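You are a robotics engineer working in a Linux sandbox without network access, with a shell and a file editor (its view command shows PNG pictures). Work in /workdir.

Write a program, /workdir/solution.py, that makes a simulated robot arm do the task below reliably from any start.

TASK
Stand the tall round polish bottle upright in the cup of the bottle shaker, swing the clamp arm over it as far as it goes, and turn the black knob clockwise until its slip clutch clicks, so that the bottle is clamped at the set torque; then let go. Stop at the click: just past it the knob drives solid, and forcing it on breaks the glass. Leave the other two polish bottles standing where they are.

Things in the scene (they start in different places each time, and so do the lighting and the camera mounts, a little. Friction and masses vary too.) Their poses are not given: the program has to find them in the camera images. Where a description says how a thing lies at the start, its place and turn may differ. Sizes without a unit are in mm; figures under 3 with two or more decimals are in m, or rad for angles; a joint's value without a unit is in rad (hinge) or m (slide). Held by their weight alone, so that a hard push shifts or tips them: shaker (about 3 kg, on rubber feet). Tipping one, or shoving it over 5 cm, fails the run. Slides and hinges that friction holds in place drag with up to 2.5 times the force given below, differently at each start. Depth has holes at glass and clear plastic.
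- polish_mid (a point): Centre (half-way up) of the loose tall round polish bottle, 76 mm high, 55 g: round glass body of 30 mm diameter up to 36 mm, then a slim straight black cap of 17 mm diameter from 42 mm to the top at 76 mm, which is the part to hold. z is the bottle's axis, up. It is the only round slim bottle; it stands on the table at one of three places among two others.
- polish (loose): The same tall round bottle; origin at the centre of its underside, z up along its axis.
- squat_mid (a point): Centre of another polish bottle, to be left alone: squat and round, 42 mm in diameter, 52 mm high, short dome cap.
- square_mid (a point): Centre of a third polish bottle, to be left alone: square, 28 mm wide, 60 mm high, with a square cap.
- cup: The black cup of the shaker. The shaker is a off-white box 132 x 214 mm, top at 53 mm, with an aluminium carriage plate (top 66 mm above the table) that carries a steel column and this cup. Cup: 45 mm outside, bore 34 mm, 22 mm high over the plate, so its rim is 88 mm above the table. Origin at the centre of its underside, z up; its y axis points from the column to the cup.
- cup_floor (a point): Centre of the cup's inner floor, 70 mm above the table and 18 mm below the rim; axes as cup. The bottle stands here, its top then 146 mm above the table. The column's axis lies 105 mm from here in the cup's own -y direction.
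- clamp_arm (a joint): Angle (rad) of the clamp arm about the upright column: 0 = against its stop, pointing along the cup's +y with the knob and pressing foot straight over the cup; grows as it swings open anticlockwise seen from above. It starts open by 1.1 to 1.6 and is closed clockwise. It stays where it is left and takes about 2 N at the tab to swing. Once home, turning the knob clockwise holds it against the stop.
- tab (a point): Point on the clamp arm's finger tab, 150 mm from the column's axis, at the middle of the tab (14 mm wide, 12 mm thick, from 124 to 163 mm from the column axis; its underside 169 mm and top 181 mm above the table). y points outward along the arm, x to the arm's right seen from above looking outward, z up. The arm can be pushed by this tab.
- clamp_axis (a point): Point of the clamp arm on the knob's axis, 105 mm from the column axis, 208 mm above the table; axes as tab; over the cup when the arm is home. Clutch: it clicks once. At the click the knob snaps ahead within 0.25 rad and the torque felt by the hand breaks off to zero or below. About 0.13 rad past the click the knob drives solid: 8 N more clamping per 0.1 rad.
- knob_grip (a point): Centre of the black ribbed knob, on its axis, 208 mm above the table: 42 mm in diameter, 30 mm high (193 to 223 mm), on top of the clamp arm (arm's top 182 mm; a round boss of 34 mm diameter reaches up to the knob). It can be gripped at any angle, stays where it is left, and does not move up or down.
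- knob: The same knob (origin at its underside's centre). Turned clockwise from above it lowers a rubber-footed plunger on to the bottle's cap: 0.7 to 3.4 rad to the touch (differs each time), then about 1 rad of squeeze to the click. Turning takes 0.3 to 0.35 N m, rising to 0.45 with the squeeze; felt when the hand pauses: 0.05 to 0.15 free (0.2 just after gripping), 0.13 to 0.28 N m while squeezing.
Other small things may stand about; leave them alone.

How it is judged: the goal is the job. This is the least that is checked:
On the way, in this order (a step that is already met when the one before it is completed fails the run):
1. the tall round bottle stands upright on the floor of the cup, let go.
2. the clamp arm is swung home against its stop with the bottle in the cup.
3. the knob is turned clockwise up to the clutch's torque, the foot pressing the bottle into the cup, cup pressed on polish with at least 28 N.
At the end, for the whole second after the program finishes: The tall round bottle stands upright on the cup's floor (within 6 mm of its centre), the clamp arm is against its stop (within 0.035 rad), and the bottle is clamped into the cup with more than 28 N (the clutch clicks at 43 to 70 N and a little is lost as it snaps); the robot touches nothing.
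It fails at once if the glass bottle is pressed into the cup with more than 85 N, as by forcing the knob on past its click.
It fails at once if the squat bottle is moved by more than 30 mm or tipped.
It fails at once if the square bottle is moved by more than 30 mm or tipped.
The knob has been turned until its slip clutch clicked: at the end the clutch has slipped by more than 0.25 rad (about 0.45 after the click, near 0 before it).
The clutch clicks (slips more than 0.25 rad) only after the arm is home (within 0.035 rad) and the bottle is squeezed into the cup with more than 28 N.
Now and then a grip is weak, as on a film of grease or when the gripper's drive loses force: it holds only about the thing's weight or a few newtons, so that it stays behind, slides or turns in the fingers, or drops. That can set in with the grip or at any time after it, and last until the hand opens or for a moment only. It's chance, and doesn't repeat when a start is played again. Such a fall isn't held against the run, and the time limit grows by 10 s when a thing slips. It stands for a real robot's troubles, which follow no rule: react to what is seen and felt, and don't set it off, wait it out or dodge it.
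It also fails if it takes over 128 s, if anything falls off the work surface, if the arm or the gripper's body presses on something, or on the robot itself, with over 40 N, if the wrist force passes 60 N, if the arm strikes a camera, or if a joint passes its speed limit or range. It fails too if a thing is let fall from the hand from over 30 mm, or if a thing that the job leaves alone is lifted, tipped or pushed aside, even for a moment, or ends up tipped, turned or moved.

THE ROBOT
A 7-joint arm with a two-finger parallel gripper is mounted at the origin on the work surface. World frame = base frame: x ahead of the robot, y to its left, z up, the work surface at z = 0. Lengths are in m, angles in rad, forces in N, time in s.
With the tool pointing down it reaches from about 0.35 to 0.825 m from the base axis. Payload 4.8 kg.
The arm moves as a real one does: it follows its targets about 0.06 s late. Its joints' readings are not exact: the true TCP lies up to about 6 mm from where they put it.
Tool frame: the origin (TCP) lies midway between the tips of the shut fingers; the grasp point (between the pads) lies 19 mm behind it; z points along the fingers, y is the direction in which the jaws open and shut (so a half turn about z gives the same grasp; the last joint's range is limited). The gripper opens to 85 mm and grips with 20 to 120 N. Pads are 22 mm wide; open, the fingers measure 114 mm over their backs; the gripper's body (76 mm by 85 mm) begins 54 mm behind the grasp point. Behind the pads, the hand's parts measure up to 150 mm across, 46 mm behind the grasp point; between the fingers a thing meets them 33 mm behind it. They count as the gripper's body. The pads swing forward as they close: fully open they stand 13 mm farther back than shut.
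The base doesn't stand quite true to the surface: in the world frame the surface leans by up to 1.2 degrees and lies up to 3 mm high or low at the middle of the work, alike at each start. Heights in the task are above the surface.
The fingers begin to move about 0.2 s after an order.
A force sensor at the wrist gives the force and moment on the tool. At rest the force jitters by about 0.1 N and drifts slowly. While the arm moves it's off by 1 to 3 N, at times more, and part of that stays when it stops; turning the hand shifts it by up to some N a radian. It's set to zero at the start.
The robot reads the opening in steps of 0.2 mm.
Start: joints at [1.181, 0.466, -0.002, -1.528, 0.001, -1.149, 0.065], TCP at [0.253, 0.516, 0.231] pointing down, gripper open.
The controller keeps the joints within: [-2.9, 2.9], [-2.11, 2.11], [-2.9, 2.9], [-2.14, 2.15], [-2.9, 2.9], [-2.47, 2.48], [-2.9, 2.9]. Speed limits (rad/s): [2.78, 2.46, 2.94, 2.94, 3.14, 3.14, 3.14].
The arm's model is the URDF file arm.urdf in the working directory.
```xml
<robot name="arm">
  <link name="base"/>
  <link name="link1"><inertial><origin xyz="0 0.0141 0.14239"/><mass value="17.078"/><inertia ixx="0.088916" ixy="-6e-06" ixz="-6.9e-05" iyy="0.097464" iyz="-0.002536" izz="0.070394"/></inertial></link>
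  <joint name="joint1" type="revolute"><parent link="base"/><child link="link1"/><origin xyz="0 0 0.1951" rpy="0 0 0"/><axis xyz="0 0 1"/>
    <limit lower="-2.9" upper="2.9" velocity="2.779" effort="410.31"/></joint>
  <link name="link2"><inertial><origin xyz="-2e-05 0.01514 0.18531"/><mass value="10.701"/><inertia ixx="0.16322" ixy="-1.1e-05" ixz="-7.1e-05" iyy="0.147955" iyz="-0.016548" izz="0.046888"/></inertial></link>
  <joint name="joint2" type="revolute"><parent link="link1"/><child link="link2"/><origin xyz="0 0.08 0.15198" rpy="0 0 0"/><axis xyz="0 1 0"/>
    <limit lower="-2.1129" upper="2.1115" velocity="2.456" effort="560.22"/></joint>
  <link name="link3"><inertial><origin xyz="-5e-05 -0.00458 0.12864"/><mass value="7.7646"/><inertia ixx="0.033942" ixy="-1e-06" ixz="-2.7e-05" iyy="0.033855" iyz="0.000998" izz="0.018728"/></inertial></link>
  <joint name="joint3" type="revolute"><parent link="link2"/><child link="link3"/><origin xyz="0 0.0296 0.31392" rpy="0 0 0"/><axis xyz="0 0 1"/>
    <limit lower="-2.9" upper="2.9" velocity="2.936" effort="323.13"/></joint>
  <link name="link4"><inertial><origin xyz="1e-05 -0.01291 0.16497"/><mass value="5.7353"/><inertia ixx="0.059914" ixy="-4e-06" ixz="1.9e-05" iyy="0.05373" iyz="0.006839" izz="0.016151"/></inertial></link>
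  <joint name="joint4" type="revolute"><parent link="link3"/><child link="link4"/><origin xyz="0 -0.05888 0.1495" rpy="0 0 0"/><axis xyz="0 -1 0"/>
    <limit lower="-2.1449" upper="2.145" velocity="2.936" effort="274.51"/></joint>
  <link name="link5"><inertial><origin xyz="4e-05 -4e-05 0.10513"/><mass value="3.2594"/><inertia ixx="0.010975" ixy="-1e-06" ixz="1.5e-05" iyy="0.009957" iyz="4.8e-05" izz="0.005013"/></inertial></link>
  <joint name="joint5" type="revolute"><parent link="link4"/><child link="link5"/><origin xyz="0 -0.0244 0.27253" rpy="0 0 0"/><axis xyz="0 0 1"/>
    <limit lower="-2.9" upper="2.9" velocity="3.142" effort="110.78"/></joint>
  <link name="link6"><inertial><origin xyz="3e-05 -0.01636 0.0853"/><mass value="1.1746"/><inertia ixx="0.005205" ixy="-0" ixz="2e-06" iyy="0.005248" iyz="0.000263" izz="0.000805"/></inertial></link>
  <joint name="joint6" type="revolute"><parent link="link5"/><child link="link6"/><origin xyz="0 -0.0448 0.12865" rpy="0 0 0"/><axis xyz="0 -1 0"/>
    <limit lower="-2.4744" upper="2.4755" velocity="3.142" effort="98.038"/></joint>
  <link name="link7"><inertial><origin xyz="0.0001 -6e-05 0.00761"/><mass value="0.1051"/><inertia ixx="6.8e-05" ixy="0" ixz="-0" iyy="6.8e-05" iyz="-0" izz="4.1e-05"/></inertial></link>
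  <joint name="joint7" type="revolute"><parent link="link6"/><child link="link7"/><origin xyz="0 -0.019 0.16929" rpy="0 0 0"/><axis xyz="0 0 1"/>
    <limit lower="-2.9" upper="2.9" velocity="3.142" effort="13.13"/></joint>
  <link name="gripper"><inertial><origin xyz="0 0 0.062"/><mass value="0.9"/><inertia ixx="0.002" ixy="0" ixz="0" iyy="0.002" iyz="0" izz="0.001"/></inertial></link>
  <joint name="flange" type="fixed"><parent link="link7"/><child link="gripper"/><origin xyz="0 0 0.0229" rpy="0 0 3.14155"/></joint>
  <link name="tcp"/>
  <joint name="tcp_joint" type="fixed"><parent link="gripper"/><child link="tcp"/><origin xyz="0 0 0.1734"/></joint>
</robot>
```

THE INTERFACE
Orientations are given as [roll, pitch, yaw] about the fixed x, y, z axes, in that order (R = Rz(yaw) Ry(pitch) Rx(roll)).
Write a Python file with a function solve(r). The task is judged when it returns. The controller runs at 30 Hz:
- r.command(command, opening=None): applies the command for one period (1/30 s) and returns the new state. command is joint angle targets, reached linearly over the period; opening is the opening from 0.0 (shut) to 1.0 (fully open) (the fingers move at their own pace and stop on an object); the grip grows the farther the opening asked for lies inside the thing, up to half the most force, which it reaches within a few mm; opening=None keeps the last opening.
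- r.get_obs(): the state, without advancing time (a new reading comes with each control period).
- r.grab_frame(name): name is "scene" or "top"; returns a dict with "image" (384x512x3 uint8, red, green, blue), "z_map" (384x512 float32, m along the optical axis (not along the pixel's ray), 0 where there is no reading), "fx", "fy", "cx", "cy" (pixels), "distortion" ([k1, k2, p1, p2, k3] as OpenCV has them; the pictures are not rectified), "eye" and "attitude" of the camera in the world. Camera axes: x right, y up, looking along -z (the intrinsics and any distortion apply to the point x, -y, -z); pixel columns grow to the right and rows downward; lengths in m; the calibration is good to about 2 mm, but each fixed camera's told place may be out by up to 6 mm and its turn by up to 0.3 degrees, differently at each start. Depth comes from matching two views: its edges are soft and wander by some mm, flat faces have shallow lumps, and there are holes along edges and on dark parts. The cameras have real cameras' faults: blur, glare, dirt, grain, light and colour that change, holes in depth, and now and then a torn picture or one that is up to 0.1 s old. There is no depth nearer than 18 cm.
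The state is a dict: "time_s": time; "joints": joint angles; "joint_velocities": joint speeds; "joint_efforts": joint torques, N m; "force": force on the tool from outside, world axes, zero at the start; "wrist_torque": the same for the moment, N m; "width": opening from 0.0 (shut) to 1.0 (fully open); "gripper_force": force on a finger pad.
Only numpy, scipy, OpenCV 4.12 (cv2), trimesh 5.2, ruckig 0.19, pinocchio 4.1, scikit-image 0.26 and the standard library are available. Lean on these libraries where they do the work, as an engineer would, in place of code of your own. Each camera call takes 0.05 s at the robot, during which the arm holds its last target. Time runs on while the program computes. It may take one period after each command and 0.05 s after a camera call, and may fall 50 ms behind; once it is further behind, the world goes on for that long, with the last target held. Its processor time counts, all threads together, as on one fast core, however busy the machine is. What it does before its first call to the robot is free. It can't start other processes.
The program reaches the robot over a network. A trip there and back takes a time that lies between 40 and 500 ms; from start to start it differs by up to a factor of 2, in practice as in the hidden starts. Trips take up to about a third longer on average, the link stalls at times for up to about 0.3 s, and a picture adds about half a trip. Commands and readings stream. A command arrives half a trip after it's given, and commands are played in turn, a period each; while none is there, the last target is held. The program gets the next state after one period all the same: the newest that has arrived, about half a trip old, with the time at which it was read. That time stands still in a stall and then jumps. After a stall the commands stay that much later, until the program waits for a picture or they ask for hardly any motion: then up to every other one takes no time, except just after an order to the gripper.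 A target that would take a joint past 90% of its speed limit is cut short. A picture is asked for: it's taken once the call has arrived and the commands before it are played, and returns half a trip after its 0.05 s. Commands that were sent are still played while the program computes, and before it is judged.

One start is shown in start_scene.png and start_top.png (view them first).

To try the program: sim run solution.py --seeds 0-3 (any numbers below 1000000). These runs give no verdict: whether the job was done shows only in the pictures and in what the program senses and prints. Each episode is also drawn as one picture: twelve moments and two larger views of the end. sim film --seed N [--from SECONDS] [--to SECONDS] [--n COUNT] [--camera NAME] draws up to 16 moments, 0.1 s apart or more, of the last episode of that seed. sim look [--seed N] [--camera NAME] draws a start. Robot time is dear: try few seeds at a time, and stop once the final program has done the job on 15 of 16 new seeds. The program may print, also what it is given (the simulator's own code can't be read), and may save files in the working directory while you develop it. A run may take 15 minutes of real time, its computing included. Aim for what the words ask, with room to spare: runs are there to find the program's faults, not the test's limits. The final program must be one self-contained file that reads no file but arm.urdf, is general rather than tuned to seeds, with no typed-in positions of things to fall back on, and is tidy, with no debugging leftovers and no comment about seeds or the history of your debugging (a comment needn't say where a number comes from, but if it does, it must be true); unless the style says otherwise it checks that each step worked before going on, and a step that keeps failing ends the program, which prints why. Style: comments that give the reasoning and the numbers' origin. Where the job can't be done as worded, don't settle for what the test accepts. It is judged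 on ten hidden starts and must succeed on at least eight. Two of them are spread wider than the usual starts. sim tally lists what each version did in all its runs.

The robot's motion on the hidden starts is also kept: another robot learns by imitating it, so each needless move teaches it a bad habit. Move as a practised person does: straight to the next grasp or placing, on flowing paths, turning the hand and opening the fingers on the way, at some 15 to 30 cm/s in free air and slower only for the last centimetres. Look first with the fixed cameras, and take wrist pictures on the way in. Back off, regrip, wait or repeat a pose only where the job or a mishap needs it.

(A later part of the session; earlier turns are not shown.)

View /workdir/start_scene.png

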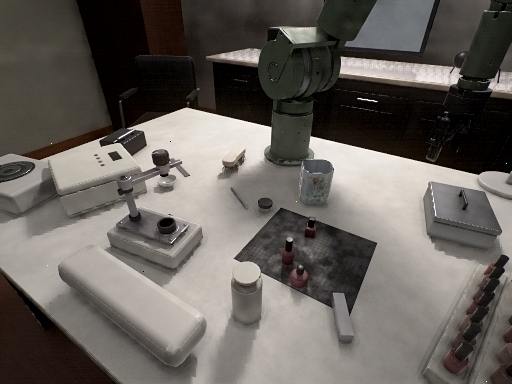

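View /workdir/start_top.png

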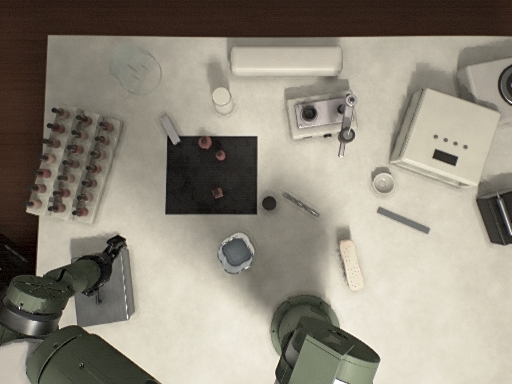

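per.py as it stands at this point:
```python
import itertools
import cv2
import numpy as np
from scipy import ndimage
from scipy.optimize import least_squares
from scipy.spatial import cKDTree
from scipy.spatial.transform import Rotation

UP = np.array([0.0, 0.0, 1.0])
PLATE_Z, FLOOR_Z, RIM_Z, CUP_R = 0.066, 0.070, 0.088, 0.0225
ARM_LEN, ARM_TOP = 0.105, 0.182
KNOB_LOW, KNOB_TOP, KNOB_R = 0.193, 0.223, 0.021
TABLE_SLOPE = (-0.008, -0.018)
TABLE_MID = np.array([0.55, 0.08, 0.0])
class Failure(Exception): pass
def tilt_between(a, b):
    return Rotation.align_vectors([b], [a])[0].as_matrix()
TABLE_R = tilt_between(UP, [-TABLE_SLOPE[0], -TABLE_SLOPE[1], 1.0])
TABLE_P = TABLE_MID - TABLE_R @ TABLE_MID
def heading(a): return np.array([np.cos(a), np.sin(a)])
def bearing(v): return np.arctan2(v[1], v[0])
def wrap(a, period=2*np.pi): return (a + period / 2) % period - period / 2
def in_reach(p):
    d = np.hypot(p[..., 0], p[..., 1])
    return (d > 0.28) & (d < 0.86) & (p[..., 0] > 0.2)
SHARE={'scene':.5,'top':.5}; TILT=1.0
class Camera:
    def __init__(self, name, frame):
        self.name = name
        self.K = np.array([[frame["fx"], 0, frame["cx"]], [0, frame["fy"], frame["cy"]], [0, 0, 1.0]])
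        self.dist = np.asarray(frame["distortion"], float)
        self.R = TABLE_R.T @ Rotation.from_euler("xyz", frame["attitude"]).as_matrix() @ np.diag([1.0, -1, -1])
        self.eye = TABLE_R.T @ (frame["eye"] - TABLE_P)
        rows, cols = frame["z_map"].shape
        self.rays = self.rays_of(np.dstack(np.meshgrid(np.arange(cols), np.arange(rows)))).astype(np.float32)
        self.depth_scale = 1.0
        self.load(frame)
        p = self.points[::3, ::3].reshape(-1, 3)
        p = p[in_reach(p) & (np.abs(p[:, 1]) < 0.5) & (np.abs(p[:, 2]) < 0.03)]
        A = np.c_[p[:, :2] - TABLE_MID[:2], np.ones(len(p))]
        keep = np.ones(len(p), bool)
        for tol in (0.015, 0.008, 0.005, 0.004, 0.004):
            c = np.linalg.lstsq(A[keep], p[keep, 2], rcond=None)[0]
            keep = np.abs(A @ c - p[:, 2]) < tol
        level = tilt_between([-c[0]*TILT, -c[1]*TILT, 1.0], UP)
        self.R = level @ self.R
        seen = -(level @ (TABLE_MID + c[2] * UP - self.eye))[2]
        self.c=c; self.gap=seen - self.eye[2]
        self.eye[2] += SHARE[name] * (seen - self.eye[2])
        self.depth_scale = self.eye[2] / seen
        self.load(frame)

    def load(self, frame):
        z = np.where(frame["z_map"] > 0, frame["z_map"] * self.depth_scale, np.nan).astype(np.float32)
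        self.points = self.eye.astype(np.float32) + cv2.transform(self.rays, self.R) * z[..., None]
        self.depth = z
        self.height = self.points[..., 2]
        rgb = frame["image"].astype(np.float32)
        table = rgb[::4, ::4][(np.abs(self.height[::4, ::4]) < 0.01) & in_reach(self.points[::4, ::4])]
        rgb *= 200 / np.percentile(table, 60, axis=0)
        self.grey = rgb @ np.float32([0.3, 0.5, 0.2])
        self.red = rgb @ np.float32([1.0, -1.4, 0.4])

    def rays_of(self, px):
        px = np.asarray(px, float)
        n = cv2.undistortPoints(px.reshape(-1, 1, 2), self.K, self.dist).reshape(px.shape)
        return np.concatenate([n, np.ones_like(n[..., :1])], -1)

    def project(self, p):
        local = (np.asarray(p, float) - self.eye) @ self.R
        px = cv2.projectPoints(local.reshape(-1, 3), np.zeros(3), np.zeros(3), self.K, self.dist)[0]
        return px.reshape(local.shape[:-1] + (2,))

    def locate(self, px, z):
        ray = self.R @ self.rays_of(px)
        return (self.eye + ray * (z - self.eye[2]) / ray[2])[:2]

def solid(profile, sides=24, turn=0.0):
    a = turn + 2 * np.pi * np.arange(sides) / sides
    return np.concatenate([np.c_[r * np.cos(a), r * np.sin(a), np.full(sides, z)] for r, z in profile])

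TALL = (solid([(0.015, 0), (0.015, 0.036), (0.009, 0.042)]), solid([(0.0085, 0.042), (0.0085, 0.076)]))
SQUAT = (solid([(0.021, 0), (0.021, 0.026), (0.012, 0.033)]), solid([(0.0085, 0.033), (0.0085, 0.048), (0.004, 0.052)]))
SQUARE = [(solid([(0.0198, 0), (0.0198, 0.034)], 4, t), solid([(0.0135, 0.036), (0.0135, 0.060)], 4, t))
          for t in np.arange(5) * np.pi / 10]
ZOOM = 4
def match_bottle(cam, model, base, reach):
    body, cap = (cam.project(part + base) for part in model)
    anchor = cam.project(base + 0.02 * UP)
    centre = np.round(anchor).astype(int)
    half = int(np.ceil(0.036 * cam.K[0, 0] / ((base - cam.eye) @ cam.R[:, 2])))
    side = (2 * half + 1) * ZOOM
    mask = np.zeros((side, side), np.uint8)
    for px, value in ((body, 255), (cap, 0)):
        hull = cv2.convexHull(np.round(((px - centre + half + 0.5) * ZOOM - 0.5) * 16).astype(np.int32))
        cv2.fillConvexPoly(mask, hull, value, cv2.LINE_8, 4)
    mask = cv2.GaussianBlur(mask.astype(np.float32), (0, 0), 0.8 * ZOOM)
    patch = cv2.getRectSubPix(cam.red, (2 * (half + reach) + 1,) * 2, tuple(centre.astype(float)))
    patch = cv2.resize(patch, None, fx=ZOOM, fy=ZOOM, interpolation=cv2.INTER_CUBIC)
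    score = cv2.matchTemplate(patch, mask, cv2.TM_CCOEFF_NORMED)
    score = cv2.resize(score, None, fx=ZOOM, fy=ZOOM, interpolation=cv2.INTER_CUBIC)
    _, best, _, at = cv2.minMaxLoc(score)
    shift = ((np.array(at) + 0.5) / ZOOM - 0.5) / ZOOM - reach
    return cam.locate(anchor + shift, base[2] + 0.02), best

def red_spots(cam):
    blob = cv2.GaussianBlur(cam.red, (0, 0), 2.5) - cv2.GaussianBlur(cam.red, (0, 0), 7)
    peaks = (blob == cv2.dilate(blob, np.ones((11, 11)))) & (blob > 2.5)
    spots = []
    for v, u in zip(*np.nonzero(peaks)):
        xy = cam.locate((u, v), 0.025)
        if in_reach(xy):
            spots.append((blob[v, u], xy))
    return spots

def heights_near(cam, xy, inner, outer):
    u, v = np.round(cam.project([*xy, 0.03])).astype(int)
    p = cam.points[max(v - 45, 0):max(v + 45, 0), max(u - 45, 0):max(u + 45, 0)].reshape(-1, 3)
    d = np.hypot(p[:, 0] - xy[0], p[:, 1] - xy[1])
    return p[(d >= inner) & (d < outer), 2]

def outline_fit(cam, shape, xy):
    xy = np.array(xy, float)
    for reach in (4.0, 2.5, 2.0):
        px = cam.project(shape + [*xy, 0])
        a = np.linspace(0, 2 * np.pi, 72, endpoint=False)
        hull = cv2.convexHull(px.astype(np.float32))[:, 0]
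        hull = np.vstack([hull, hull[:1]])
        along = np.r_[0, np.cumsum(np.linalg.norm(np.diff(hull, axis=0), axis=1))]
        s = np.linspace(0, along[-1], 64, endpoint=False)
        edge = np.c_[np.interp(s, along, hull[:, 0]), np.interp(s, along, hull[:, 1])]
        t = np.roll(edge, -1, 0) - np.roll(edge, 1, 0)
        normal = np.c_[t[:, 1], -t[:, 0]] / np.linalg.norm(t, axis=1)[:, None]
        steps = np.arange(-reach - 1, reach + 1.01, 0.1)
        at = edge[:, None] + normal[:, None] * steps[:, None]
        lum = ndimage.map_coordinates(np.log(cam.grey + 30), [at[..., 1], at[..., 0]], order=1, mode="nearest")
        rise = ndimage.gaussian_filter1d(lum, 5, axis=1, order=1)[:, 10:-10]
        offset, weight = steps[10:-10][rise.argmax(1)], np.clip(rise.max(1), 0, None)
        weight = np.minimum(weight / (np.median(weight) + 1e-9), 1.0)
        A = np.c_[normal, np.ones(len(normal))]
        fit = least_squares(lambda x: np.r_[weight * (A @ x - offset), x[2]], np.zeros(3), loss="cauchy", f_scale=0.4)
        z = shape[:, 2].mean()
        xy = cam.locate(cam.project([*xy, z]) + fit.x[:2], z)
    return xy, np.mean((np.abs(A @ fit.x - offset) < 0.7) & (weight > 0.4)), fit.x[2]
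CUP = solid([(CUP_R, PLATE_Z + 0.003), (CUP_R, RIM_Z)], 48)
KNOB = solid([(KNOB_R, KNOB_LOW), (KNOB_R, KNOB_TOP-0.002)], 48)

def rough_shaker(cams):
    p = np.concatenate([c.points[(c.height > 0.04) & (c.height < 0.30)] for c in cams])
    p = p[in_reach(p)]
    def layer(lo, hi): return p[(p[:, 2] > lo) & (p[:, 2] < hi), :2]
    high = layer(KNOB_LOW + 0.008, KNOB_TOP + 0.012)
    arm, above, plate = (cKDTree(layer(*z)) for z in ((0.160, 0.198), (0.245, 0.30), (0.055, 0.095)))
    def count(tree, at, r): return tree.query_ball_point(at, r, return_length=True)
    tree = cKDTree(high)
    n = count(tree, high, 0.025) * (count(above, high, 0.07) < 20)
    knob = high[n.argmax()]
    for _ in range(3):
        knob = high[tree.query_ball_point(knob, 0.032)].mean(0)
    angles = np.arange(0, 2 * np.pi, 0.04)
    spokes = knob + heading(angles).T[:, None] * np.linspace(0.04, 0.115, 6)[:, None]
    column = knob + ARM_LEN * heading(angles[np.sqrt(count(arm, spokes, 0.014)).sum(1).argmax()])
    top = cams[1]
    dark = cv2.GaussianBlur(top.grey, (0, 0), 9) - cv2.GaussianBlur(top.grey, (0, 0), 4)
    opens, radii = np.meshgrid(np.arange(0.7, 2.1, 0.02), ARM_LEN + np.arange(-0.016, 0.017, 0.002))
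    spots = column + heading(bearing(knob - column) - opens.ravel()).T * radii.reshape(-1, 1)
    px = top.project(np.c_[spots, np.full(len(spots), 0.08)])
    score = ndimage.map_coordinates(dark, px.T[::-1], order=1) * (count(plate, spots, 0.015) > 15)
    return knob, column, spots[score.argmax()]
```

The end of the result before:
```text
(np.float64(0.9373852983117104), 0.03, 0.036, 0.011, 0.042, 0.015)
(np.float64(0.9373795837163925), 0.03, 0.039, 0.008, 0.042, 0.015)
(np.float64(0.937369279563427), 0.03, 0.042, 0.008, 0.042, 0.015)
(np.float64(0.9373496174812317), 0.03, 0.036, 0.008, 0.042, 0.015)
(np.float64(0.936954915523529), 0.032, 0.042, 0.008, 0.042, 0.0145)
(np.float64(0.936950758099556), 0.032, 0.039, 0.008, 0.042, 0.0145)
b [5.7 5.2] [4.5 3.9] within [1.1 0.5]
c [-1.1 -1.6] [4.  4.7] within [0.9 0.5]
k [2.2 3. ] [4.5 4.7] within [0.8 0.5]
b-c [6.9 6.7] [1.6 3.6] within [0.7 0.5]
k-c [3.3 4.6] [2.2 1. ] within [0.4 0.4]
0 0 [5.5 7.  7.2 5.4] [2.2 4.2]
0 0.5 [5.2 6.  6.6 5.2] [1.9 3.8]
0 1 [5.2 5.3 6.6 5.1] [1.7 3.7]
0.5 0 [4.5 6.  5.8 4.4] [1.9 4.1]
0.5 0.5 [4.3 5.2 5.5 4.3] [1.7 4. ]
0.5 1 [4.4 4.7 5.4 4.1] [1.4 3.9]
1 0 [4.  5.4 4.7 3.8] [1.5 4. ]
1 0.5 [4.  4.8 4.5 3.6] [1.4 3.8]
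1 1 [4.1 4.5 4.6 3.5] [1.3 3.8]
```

```bash
cd /workdir; cat > t4.py <<'E'
import pickle,time,per
from per import *
np.set_printoptions(precision=1,suppress=True,linewidth=200)
B=[(525,193),(492,374),(595,378),(349,402),(593,404),(429,295),(482,180),(424,359)]
m=(solid([(.014,0),(.015,.002),(.015,.03),(.008,.039)]),solid([(.0085,.042),(.0085,.076)]))
T=[]
for k in range(8):
    fr=pickle.load(open(f"data/f{k}.pkl","rb"));c=[Camera(*x) for x in fr[:2]];s=rough_shaker(c);b=np.r_[B[k],0]/1e3
    cu=[outline_fit(x,CUP,s[2])[0]*1e3 for x in c];kn=[outline_fit(x,KNOB,s[0])[0]*1e3 for x in c];bo=[match_bottle(x,m,b,5)[0]*1e3 for x in c]
    print(k,cu[1],cu[1]-cu[0],'|',kn[1],kn[1]-kn[0],'|',bo[1],bo[1]-bo[0])
    X,Y=np.meshgrid(np.arange(.9,0.0,-.001),np.arange(.55,-.3,-.001),indexing='ij')
    o=[]
    for x in c:
        px=x.project(np.dstack([X,Y,0*X])).astype(np.float32);o.append(cv2.remap(x.grey,px[...,0],px[...,1],cv2.INTER_CUBIC))
    if k in(1,3,6,7):T.append(np.clip(np.dstack([o[0],o[0],o[1]]),0,255).astype(np.uint8))
cv2.imwrite('v.png',np.vstack([np.hstack(T[:2]),np.hstack(T[2:])]))
E
python t4.py
```

View /workdir/v.png

```text
0 [653.3 -76.2] [5.6 1.9] | [ 524.2 -139.3] [9.  7.7] | [534.4 195.1] [13.2  7.6]
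1 [629.9 -17.1] [-5.7  0.2] | [ 551.2 -112.8] [-5.8  3.6] | [485.4 380.7] [-0.8 10.3]
2 [591.3 -26.6] [ 2.3 -9.5] | [468.8 -81.7] [ 3.7 -2.7] | [595.6 374.5] [10.4  2.2]
3 [642.1  20.3] [-2.3 -6.5] | [550.9 -46.2] [ 1.7 -3. ] | [341.9 402.6] [5.5 3.1]
4 [610.1  99.9] [1.7 1.9] | [487.5  39.7] [7.  5.8] | [591.6 408.3] [8.5 4.4]
5 [605.8  95.3] [-5.5 -2.9] | [503.5  49.6] [-2.   2.3] | [422.4 296.5] [2.4 6.5]
6 [673.6 -37.4] [-5.5 -3.7] | [567.  -92.2] [ 1.  -0.2] | [472.9 173.8] [ 2.1 -1.7]
7 [579.6  74.7] [-1.6  6.4] | [465.7 -27.1] [ 3.2 10.2] | [426.6 369.7] [2.6 8.3]
```

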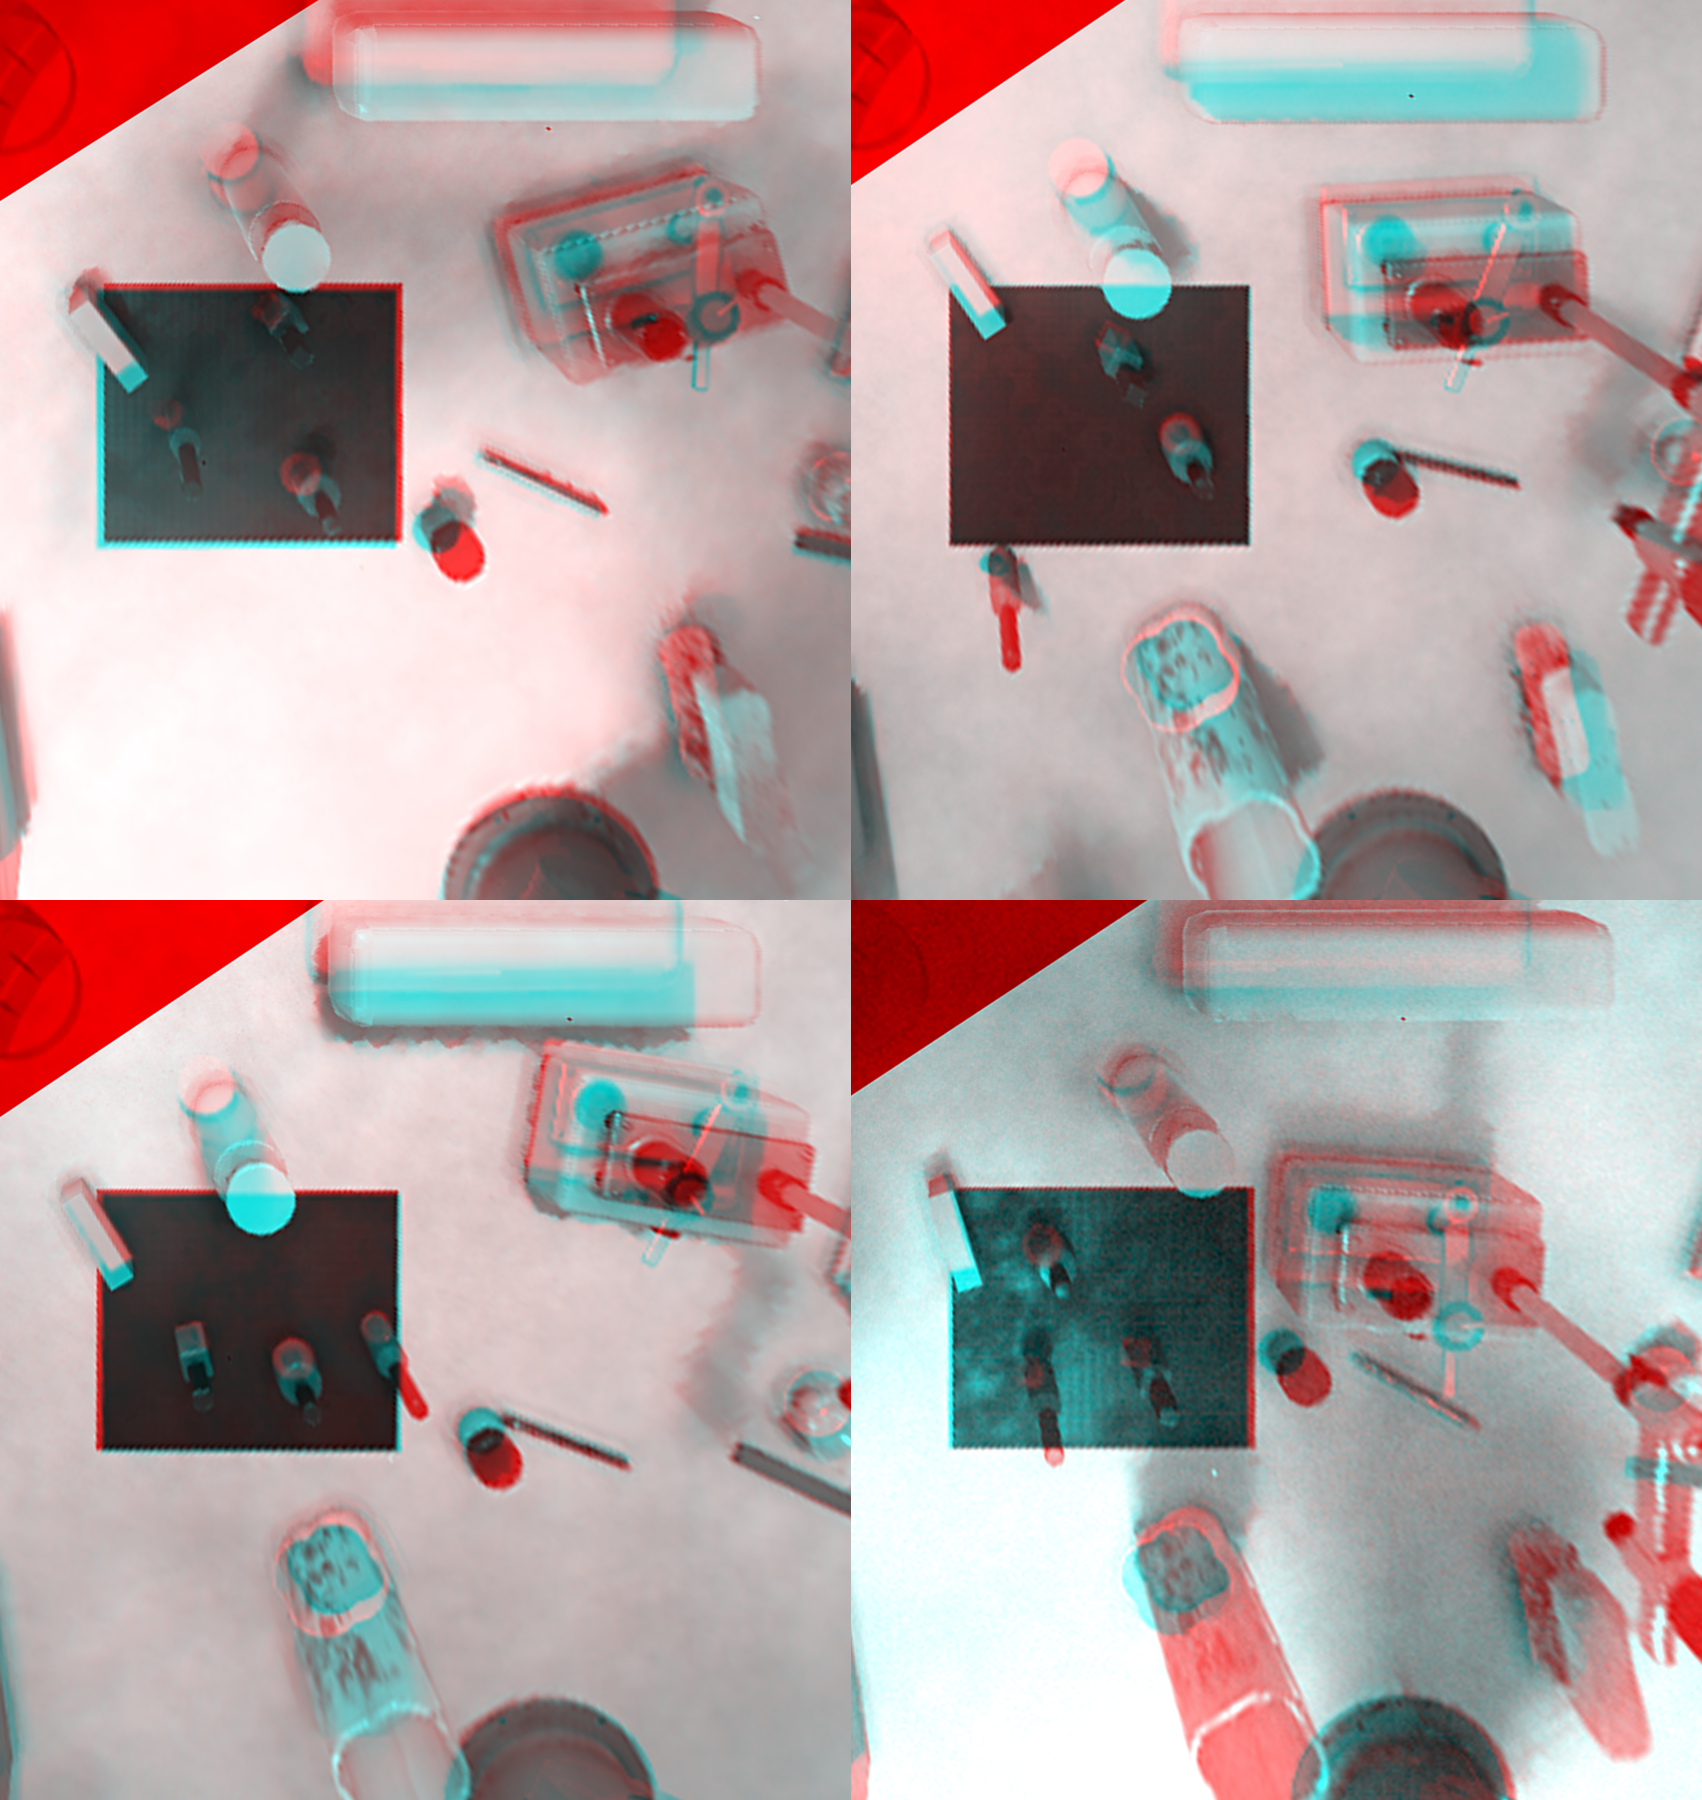

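```bash
cd /workdir; python - <<'E'
s=open('per.py').read()
s=s.replace("TALL = (solid([(0.015, 0), (0.015, 0.036), (0.009, 0.042)]), solid([(0.0085, 0.042), (0.0085, 0.076)]))",
"TALL = (solid([(0.015, 0.003), (0.015, 0.034), (0.009, 0.041)]), solid([(0.0085, 0.044), (0.0085, 0.076)]))")
s=s.replace("CUP = solid([(CUP_R, PLATE_Z + 0.003), (CUP_R, RIM_Z)], 48)","CUP = solid([(CUP_R, PLATE_Z + 0.002), (CUP_R, RIM_Z-0.002)], 48)")
open('per.py','w').write(s)
E
cat > body.py <<'E'
import pinocchio as pin
def find_tall(cams):
    scene, top = cams
    out=[]; seen=[]
    for s,xy in sorted(red_spots(top)+red_spots(scene),key=lambda s:-s[0])[:25]:
        if any(np.linalg.norm(xy-o)<.02 for o in seen): continue
        seen.append(xy)
        ring=heights_near(top,xy,.032,.045)
        if len(ring)==0 or np.percentile(ring,40)>.008: continue
        hs=[np.sort(np.r_[np.zeros(5),heights_near(c,xy,0,.022)])[-4] for c in cams]
        if not .04<max(hs)<.09: continue
        m=[match_bottle(c,TALL,np.r_[xy,0],4) for c in cams]
        cost=((hs[0]-.075)/.005)**2+((hs[1]-.065)/.008)**2+30*(2-m[0][1]-m[1][1])
        out.append((cost,(m[0][0]+m[1][0])/2,m,hs))
    out.sort(key=lambda x:x[0])
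    for o in out[:3]: print('cand',round(o[0],1),[(np.round(x[0]*1e3,1),round(x[1],2)) for x in o[2]],np.round(o[3],3))
    return out[0][1]
DT=1/30
class Arm:
    def __init__(self,r):
        self.r=r; self.model=pin.buildModelFromUrdf('arm.urdf'); self.data=self.model.createData(); self.tcp=self.model.getFrameId('tcp')
        self.obs=r.get_obs(); self.q=np.array(self.obs['joints']); self.target=self.fk(self.q); self.opening=None
    def fk(self,q):
        pin.framesForwardKinematics(self.model,self.data,np.asarray(q)); M=self.data.oMf[self.tcp]
        R=TABLE_R.T@M.rotation; yaw=q[0]-q[6]
        return np.r_[TABLE_R.T@(M.translation-TABLE_P), yaw+wrap(bearing(R[:,0])-yaw)]
    def ik(self,pose,q):
        q=q.copy(); c,s=np.cos(pose[3]),np.sin(pose[3])
        R=TABLE_R@np.array([[c,s,0],[s,-c,0],[0,0,-1]]); p=TABLE_P+TABLE_R@pose[:3]; free=[0,1,3,4,5,6]
        for _ in range(20):
            J=pin.computeFrameJacobian(self.model,self.data,q,self.tcp,pin.LOCAL_WORLD_ALIGNED)
            M=pin.updateFramePlacement(self.model,self.data,self.tcp)
            e=np.r_[p-M.translation,pin.log3(R@M.rotation.T)]
            if np.abs(e).max()<1e-6: break
            q[free]+=np.linalg.solve(J[:,free],e)
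        return q
    def step(self,pose=None):
        if pose is not None: self.target=np.array(pose,float); self.q=self.ik(self.target,self.q)
        self.obs=self.r.command(self.q,self.opening); self.pose=self.fk(self.obs['joints'])
        self.force=TABLE_R.T@self.obs['force']; self.torque=TABLE_R.T@self.obs['wrist_torque']
    def wait(self,t):
        for _ in range(int(t/DT)): self.step()
    def move(self,legs,blend=.35):
        poses=[self.target]; times=[0]
        for pose,v in legs:
            d=np.array(pose)-poses[-1]; poses.append(np.array(pose)); times.append(times[-1]+max(np.linalg.norm(d[:3])/v,abs(d[3])/1.8,1e-3))
        w=np.hanning(int(blend/DT)+2)[1:-1]; w/=w.sum()
        t=np.arange(-len(w)+1,times[-1]/DT+len(w))*DT
        path=np.array([np.convolve(np.interp(t,times,c),w,'valid') for c in np.array(poses).T]).T
        for p in path[1:]: self.step(p)
def solve(r):
    arm=Arm(r); mark=r.mark
    cams=[Camera(n,r.grab_frame(n)) for n in('scene','top')]
    kn,col,cu=rough_shaker(cams)
    cups=[outline_fit(c,CUP,cu)[0] for c in cams]; knobs=[outline_fit(c,KNOB,kn)[0] for c in cams]
    print('cups',np.round(np.array(cups)*1e3,1).tolist(),'knobs',np.round(np.array(knobs)*1e3,1).tolist())
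    cup=np.mean(cups,0); knob=np.mean(knobs,0)
    ch=knob-cup; half=np.linalg.norm(ch)/2
    column=(knob+cup)/2+np.sqrt(ARM_LEN**2-half**2)*heading(bearing(ch)+np.pi/2)
    home=bearing(cup-column); opened=2*np.arcsin(half/ARM_LEN); print('col',column,col,home,opened)
    b=find_tall(cams)
    yaw=bearing(cup)+2.8
    arm.opening=.045/.085; zg=.049
    mark('reach'); arm.move([([*b,.13,yaw],.28),([*b,.08,yaw],.2),([*b,zg,yaw],.08)])
    mark('close'); arm.opening=.1; arm.wait(1.2)
    mark('carry'); zh=zg+RIM_Z+.008
    arm.move([([*b,zg+.02,yaw],.1),([*b,zg+.115,yaw],.25),([*cup,zg+.115,yaw],.28),([*cup,zh,yaw],.1)])
    arm.wait(.1)
    sc=cams[0]; sc.load(r.grab_frame('scene'))
    seen,q=match_bottle(sc,TALL,np.r_[cups[0],zh-zg],5); d=cups[0]-seen; print('hover',d*1e3,q)
    at=cup+d
    mark('insert'); arm.move([([*at,zg+RIM_Z+.004,yaw],.04)]); arm.wait(.5); f0=arm.force.copy()
    while arm.force[2]-f0[2]<4 and arm.target[2]>zg+FLOOR_Z-.006:
        arm.step(arm.target-[0,0,.005*DT,0])
    print('touch',(arm.pose[2]-zg)*1e3,arm.force-f0)
    arm.wait(.5)
    if arm.pose[2]-zg>.078:
        r.grab_frame('scene'); return
    arm.step(arm.target+[0,0,.001,0])
    mark('release'); arm.opening=.06/.085; arm.wait(.9); r.grab_frame('scene')
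    def push(a,gap=0):
        y=min(a,bearing(cup)+2.85)
        return np.r_[column+.152*heading(a)+(.007+gap)*heading(a+np.pi/2)-.03*heading(y+np.pi/2),.164,y]
    p=push(home+opened,.014); mark('totab')
    arm.move([([*at,.245,yaw],.2),([*p[:2],.245,p[3]],.25),(p,.12)])
    mark('swing'); arm.move([(push(home+opened,-.005),.05)]+[(push(a),.1) for a in np.linspace(home+opened-.05,home+.08,25)])
    mark('creep'); a=home+.08; hist=[]
    while a>home-.08:
        a-=.005/.152*DT; arm.step(push(a)); hist.append(arm.force[:2]@heading(home+np.pi/2))
        if len(hist)>25 and hist[-1]-np.median(hist[-25:-5])>3: break
    side=heading(home+np.pi/2); off=(arm.pose[:2]-push(home)[:2])@side; print('stop',off*1e3)
    arm.wait(.6)
    k=cup+off*side+(d@heading(home))*heading(home); print('k',k)
    yaw=bearing(cup)+2.85; p=arm.target
    mark('toknob'); arm.move([(p+np.r_[.006*side,0,0],.03),([*(p[:2]+.006*side),.24,p[3]],.2),([*k,.24,yaw],.2),([*k,.194,yaw],.1)])
    arm.wait(.5); mark('grip'); arm.opening=.035/.085; arm.wait(1.3); mark('turn')
    T=[]; s=np.sign(1)
    while arm.target[3]>yaw-5:
        arm.step(arm.target-[0,0,0,.3*DT]); T.append(arm.torque[2])
        if np.linalg.norm(arm.force)>35: print('force');break
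        if len(T)>60 and T[-1]<.35*np.median(T[-40:-10]): print('click',yaw-arm.pose[3],yaw-arm.target[3]);break
    mark('held'); arm.wait(1); mark('open'); arm.opening=.06/.085; arm.wait(1)
    arm.move([(arm.target+[0,0,.06,0],.15)]); r.grab_frame('scene')
E
cat > wrap.py <<'E'

_solve=solve
def solve(r):
    import pickle,os,traceback
    class W:
        def __init__(s): s.log=[];s.frames=[];s.marks=[]
        def get_obs(s): return r.get_obs()
        def command(s,q,opening=None):
            o=r.command(q,opening); s.log.append((np.array(q),opening,o)); return o
        def grab_frame(s,n):
            f=r.grab_frame(n); s.frames.append((n,f,len(s.log))); return f
        def mark(s,m): s.marks.append((m,len(s.log)))
    w=W(); globals()['_W']=w
    try: _solve(w)
    except Exception: traceback.print_exc(); print(traceback.format_exc())
    k=len(os.listdir('/workdir/logs')); print('log',k)
    pickle.dump((w.log,w.frames,w.marks),open(f'/workdir/logs/{k}.pkl','wb'))
E
mkdir -p logs; cat per.py body.py wrap.py > dev.py
cat > plot.py <<'E'
import pickle,sys,numpy as np,cv2
exec(open('per.py').read()+open('body.py').read())
class R:
    def get_obs(s): return {'joints':np.array([1.181, 0.466, -0.002, -1.528, 0.001, -1.149, 0.065])}
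A=Arm(R())
def load(k):
    log,fr,marks=pickle.load(open(f'logs/{k}.pkl','rb'))
    g=lambda n:np.array([l[2][n] for l in log])
    return dict(t=g('time_s'),F=g('force')@TABLE_R,T=g('wrist_torque')@TABLE_R,w=g('width')*85,gf=g('gripper_force'),cmd=np.array([A.fk(l[0]) for l in log]),pose=np.array([A.fk(q) for q in g('joints')]),q=g('joints'),eff=g('joint_efforts'),marks=marks,fr=fr)
def panel(x,ys,name,marks=(),W=1800,H=260):
    im=np.full((H,W,3),255,np.uint8); ys=np.atleast_2d(ys); lo,hi=ys.min(),ys.max(); hi+=1e-9
    X=lambda v:(60+(v-x.min())/(x.max()-x.min())*(W-70)); Y=lambda v:H-20-(v-lo)/(hi-lo)*(H-40)
    for v in np.linspace(lo,hi,6): cv2.line(im,(60,int(Y(v))),(W,int(Y(v))),(225,)*3); cv2.putText(im,f'{v:.3g}',(0,int(Y(v))+4),0,.45,0)
    for v in np.linspace(x.min(),x.max(),16): cv2.putText(im,f'{v:.2f}',(int(X(v))-20,H-3),0,.45,0)
    for m,v in marks: cv2.line(im,(int(X(v)),0),(int(X(v)),H),(180,)*3); cv2.putText(im,m,(int(X(v)),28),0,.45,0)
    for y,c in zip(ys,[(0,0,220),(0,160,0),(220,0,0),(0,0,0)]): cv2.polylines(im,[np.c_[X(x),Y(y)].astype(np.int32)],False,c,1,cv2.LINE_AA)
    cv2.putText(im,name,(70,14),0,.5,0); return im
if __name__=='__main__':
    d=load(sys.argv[1]); n=len(d['t']); x=np.arange(n)/30
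    a,b=(float(sys.argv[2]),float(sys.argv[3])) if len(sys.argv)>2 else (0,999); s=(x>=a)&(x<=b); mk=[(m,i/30) for m,i in d['marks'] if a<=i/30<=b]
    P=[panel(x[s],y.T,nm,mk) for y,nm in((d['F'][s],'F'),(d['T'][s,:2],'Txy'),(d['T'][s,2],'Tz'),(np.c_[d['w'],d['gf']][s],'width,gf'),((d['pose'][s,:3]-d['pose'][s,:3][0])*1e3,'pos'),(np.c_[d['cmd'][s,3],d['pose'][s,3]],'yaw'))]
    cv2.imwrite('v.png',np.vstack(P))
E
sim run dev.py --seeds 1; python plot.py 0
```

View /workdir/v.png

```text
seed 1: ran (40.41 s, 0.06 s of it while the program computed)
  peaks (forces smoothed over 0.04 s; joint_speed as a share of its limit): {'wrist_N': 28.76, 'joint_speed': 0.64}
  printed:
    cups [[634.4, -18.8], [630.2, -17.3]] knobs [[557.0, -116.4], [551.2, -112.8]]
    col [ 0.65901684 -0.11958898] [ 0.66173615 -0.11257954] 1.8276893091487705 1.2662710360715024
    cand 4.7 [(array([488.6, 370.8]), 0.96), (array([485.2, 380.2]), 0.9)] [0.074 0.06 ]
    cand 12.0 [(array([594.9, 271.7]), 0.88), (array([585.8, 278.2]), 0.94)] [0.063 0.058]
    cand 24.1 [(array([596.2, 272.7]), 0.88), (array([595.1, 276.4]), 0.54)] [0.063 0.058]
    hover [-6.71463599 -3.39926948] 0.9586396217346191
    touch 70.0708178865498 [-0.58609364 -0.12060869  4.00552151]
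    stop 1.362135038158917
    k [ 0.63142322 -0.01991052]
    click 2.787998488226116 2.919999999999984
    log 0
seed 1 drawn, picture: /workdir/pics/film_9_1.png
1 run
```

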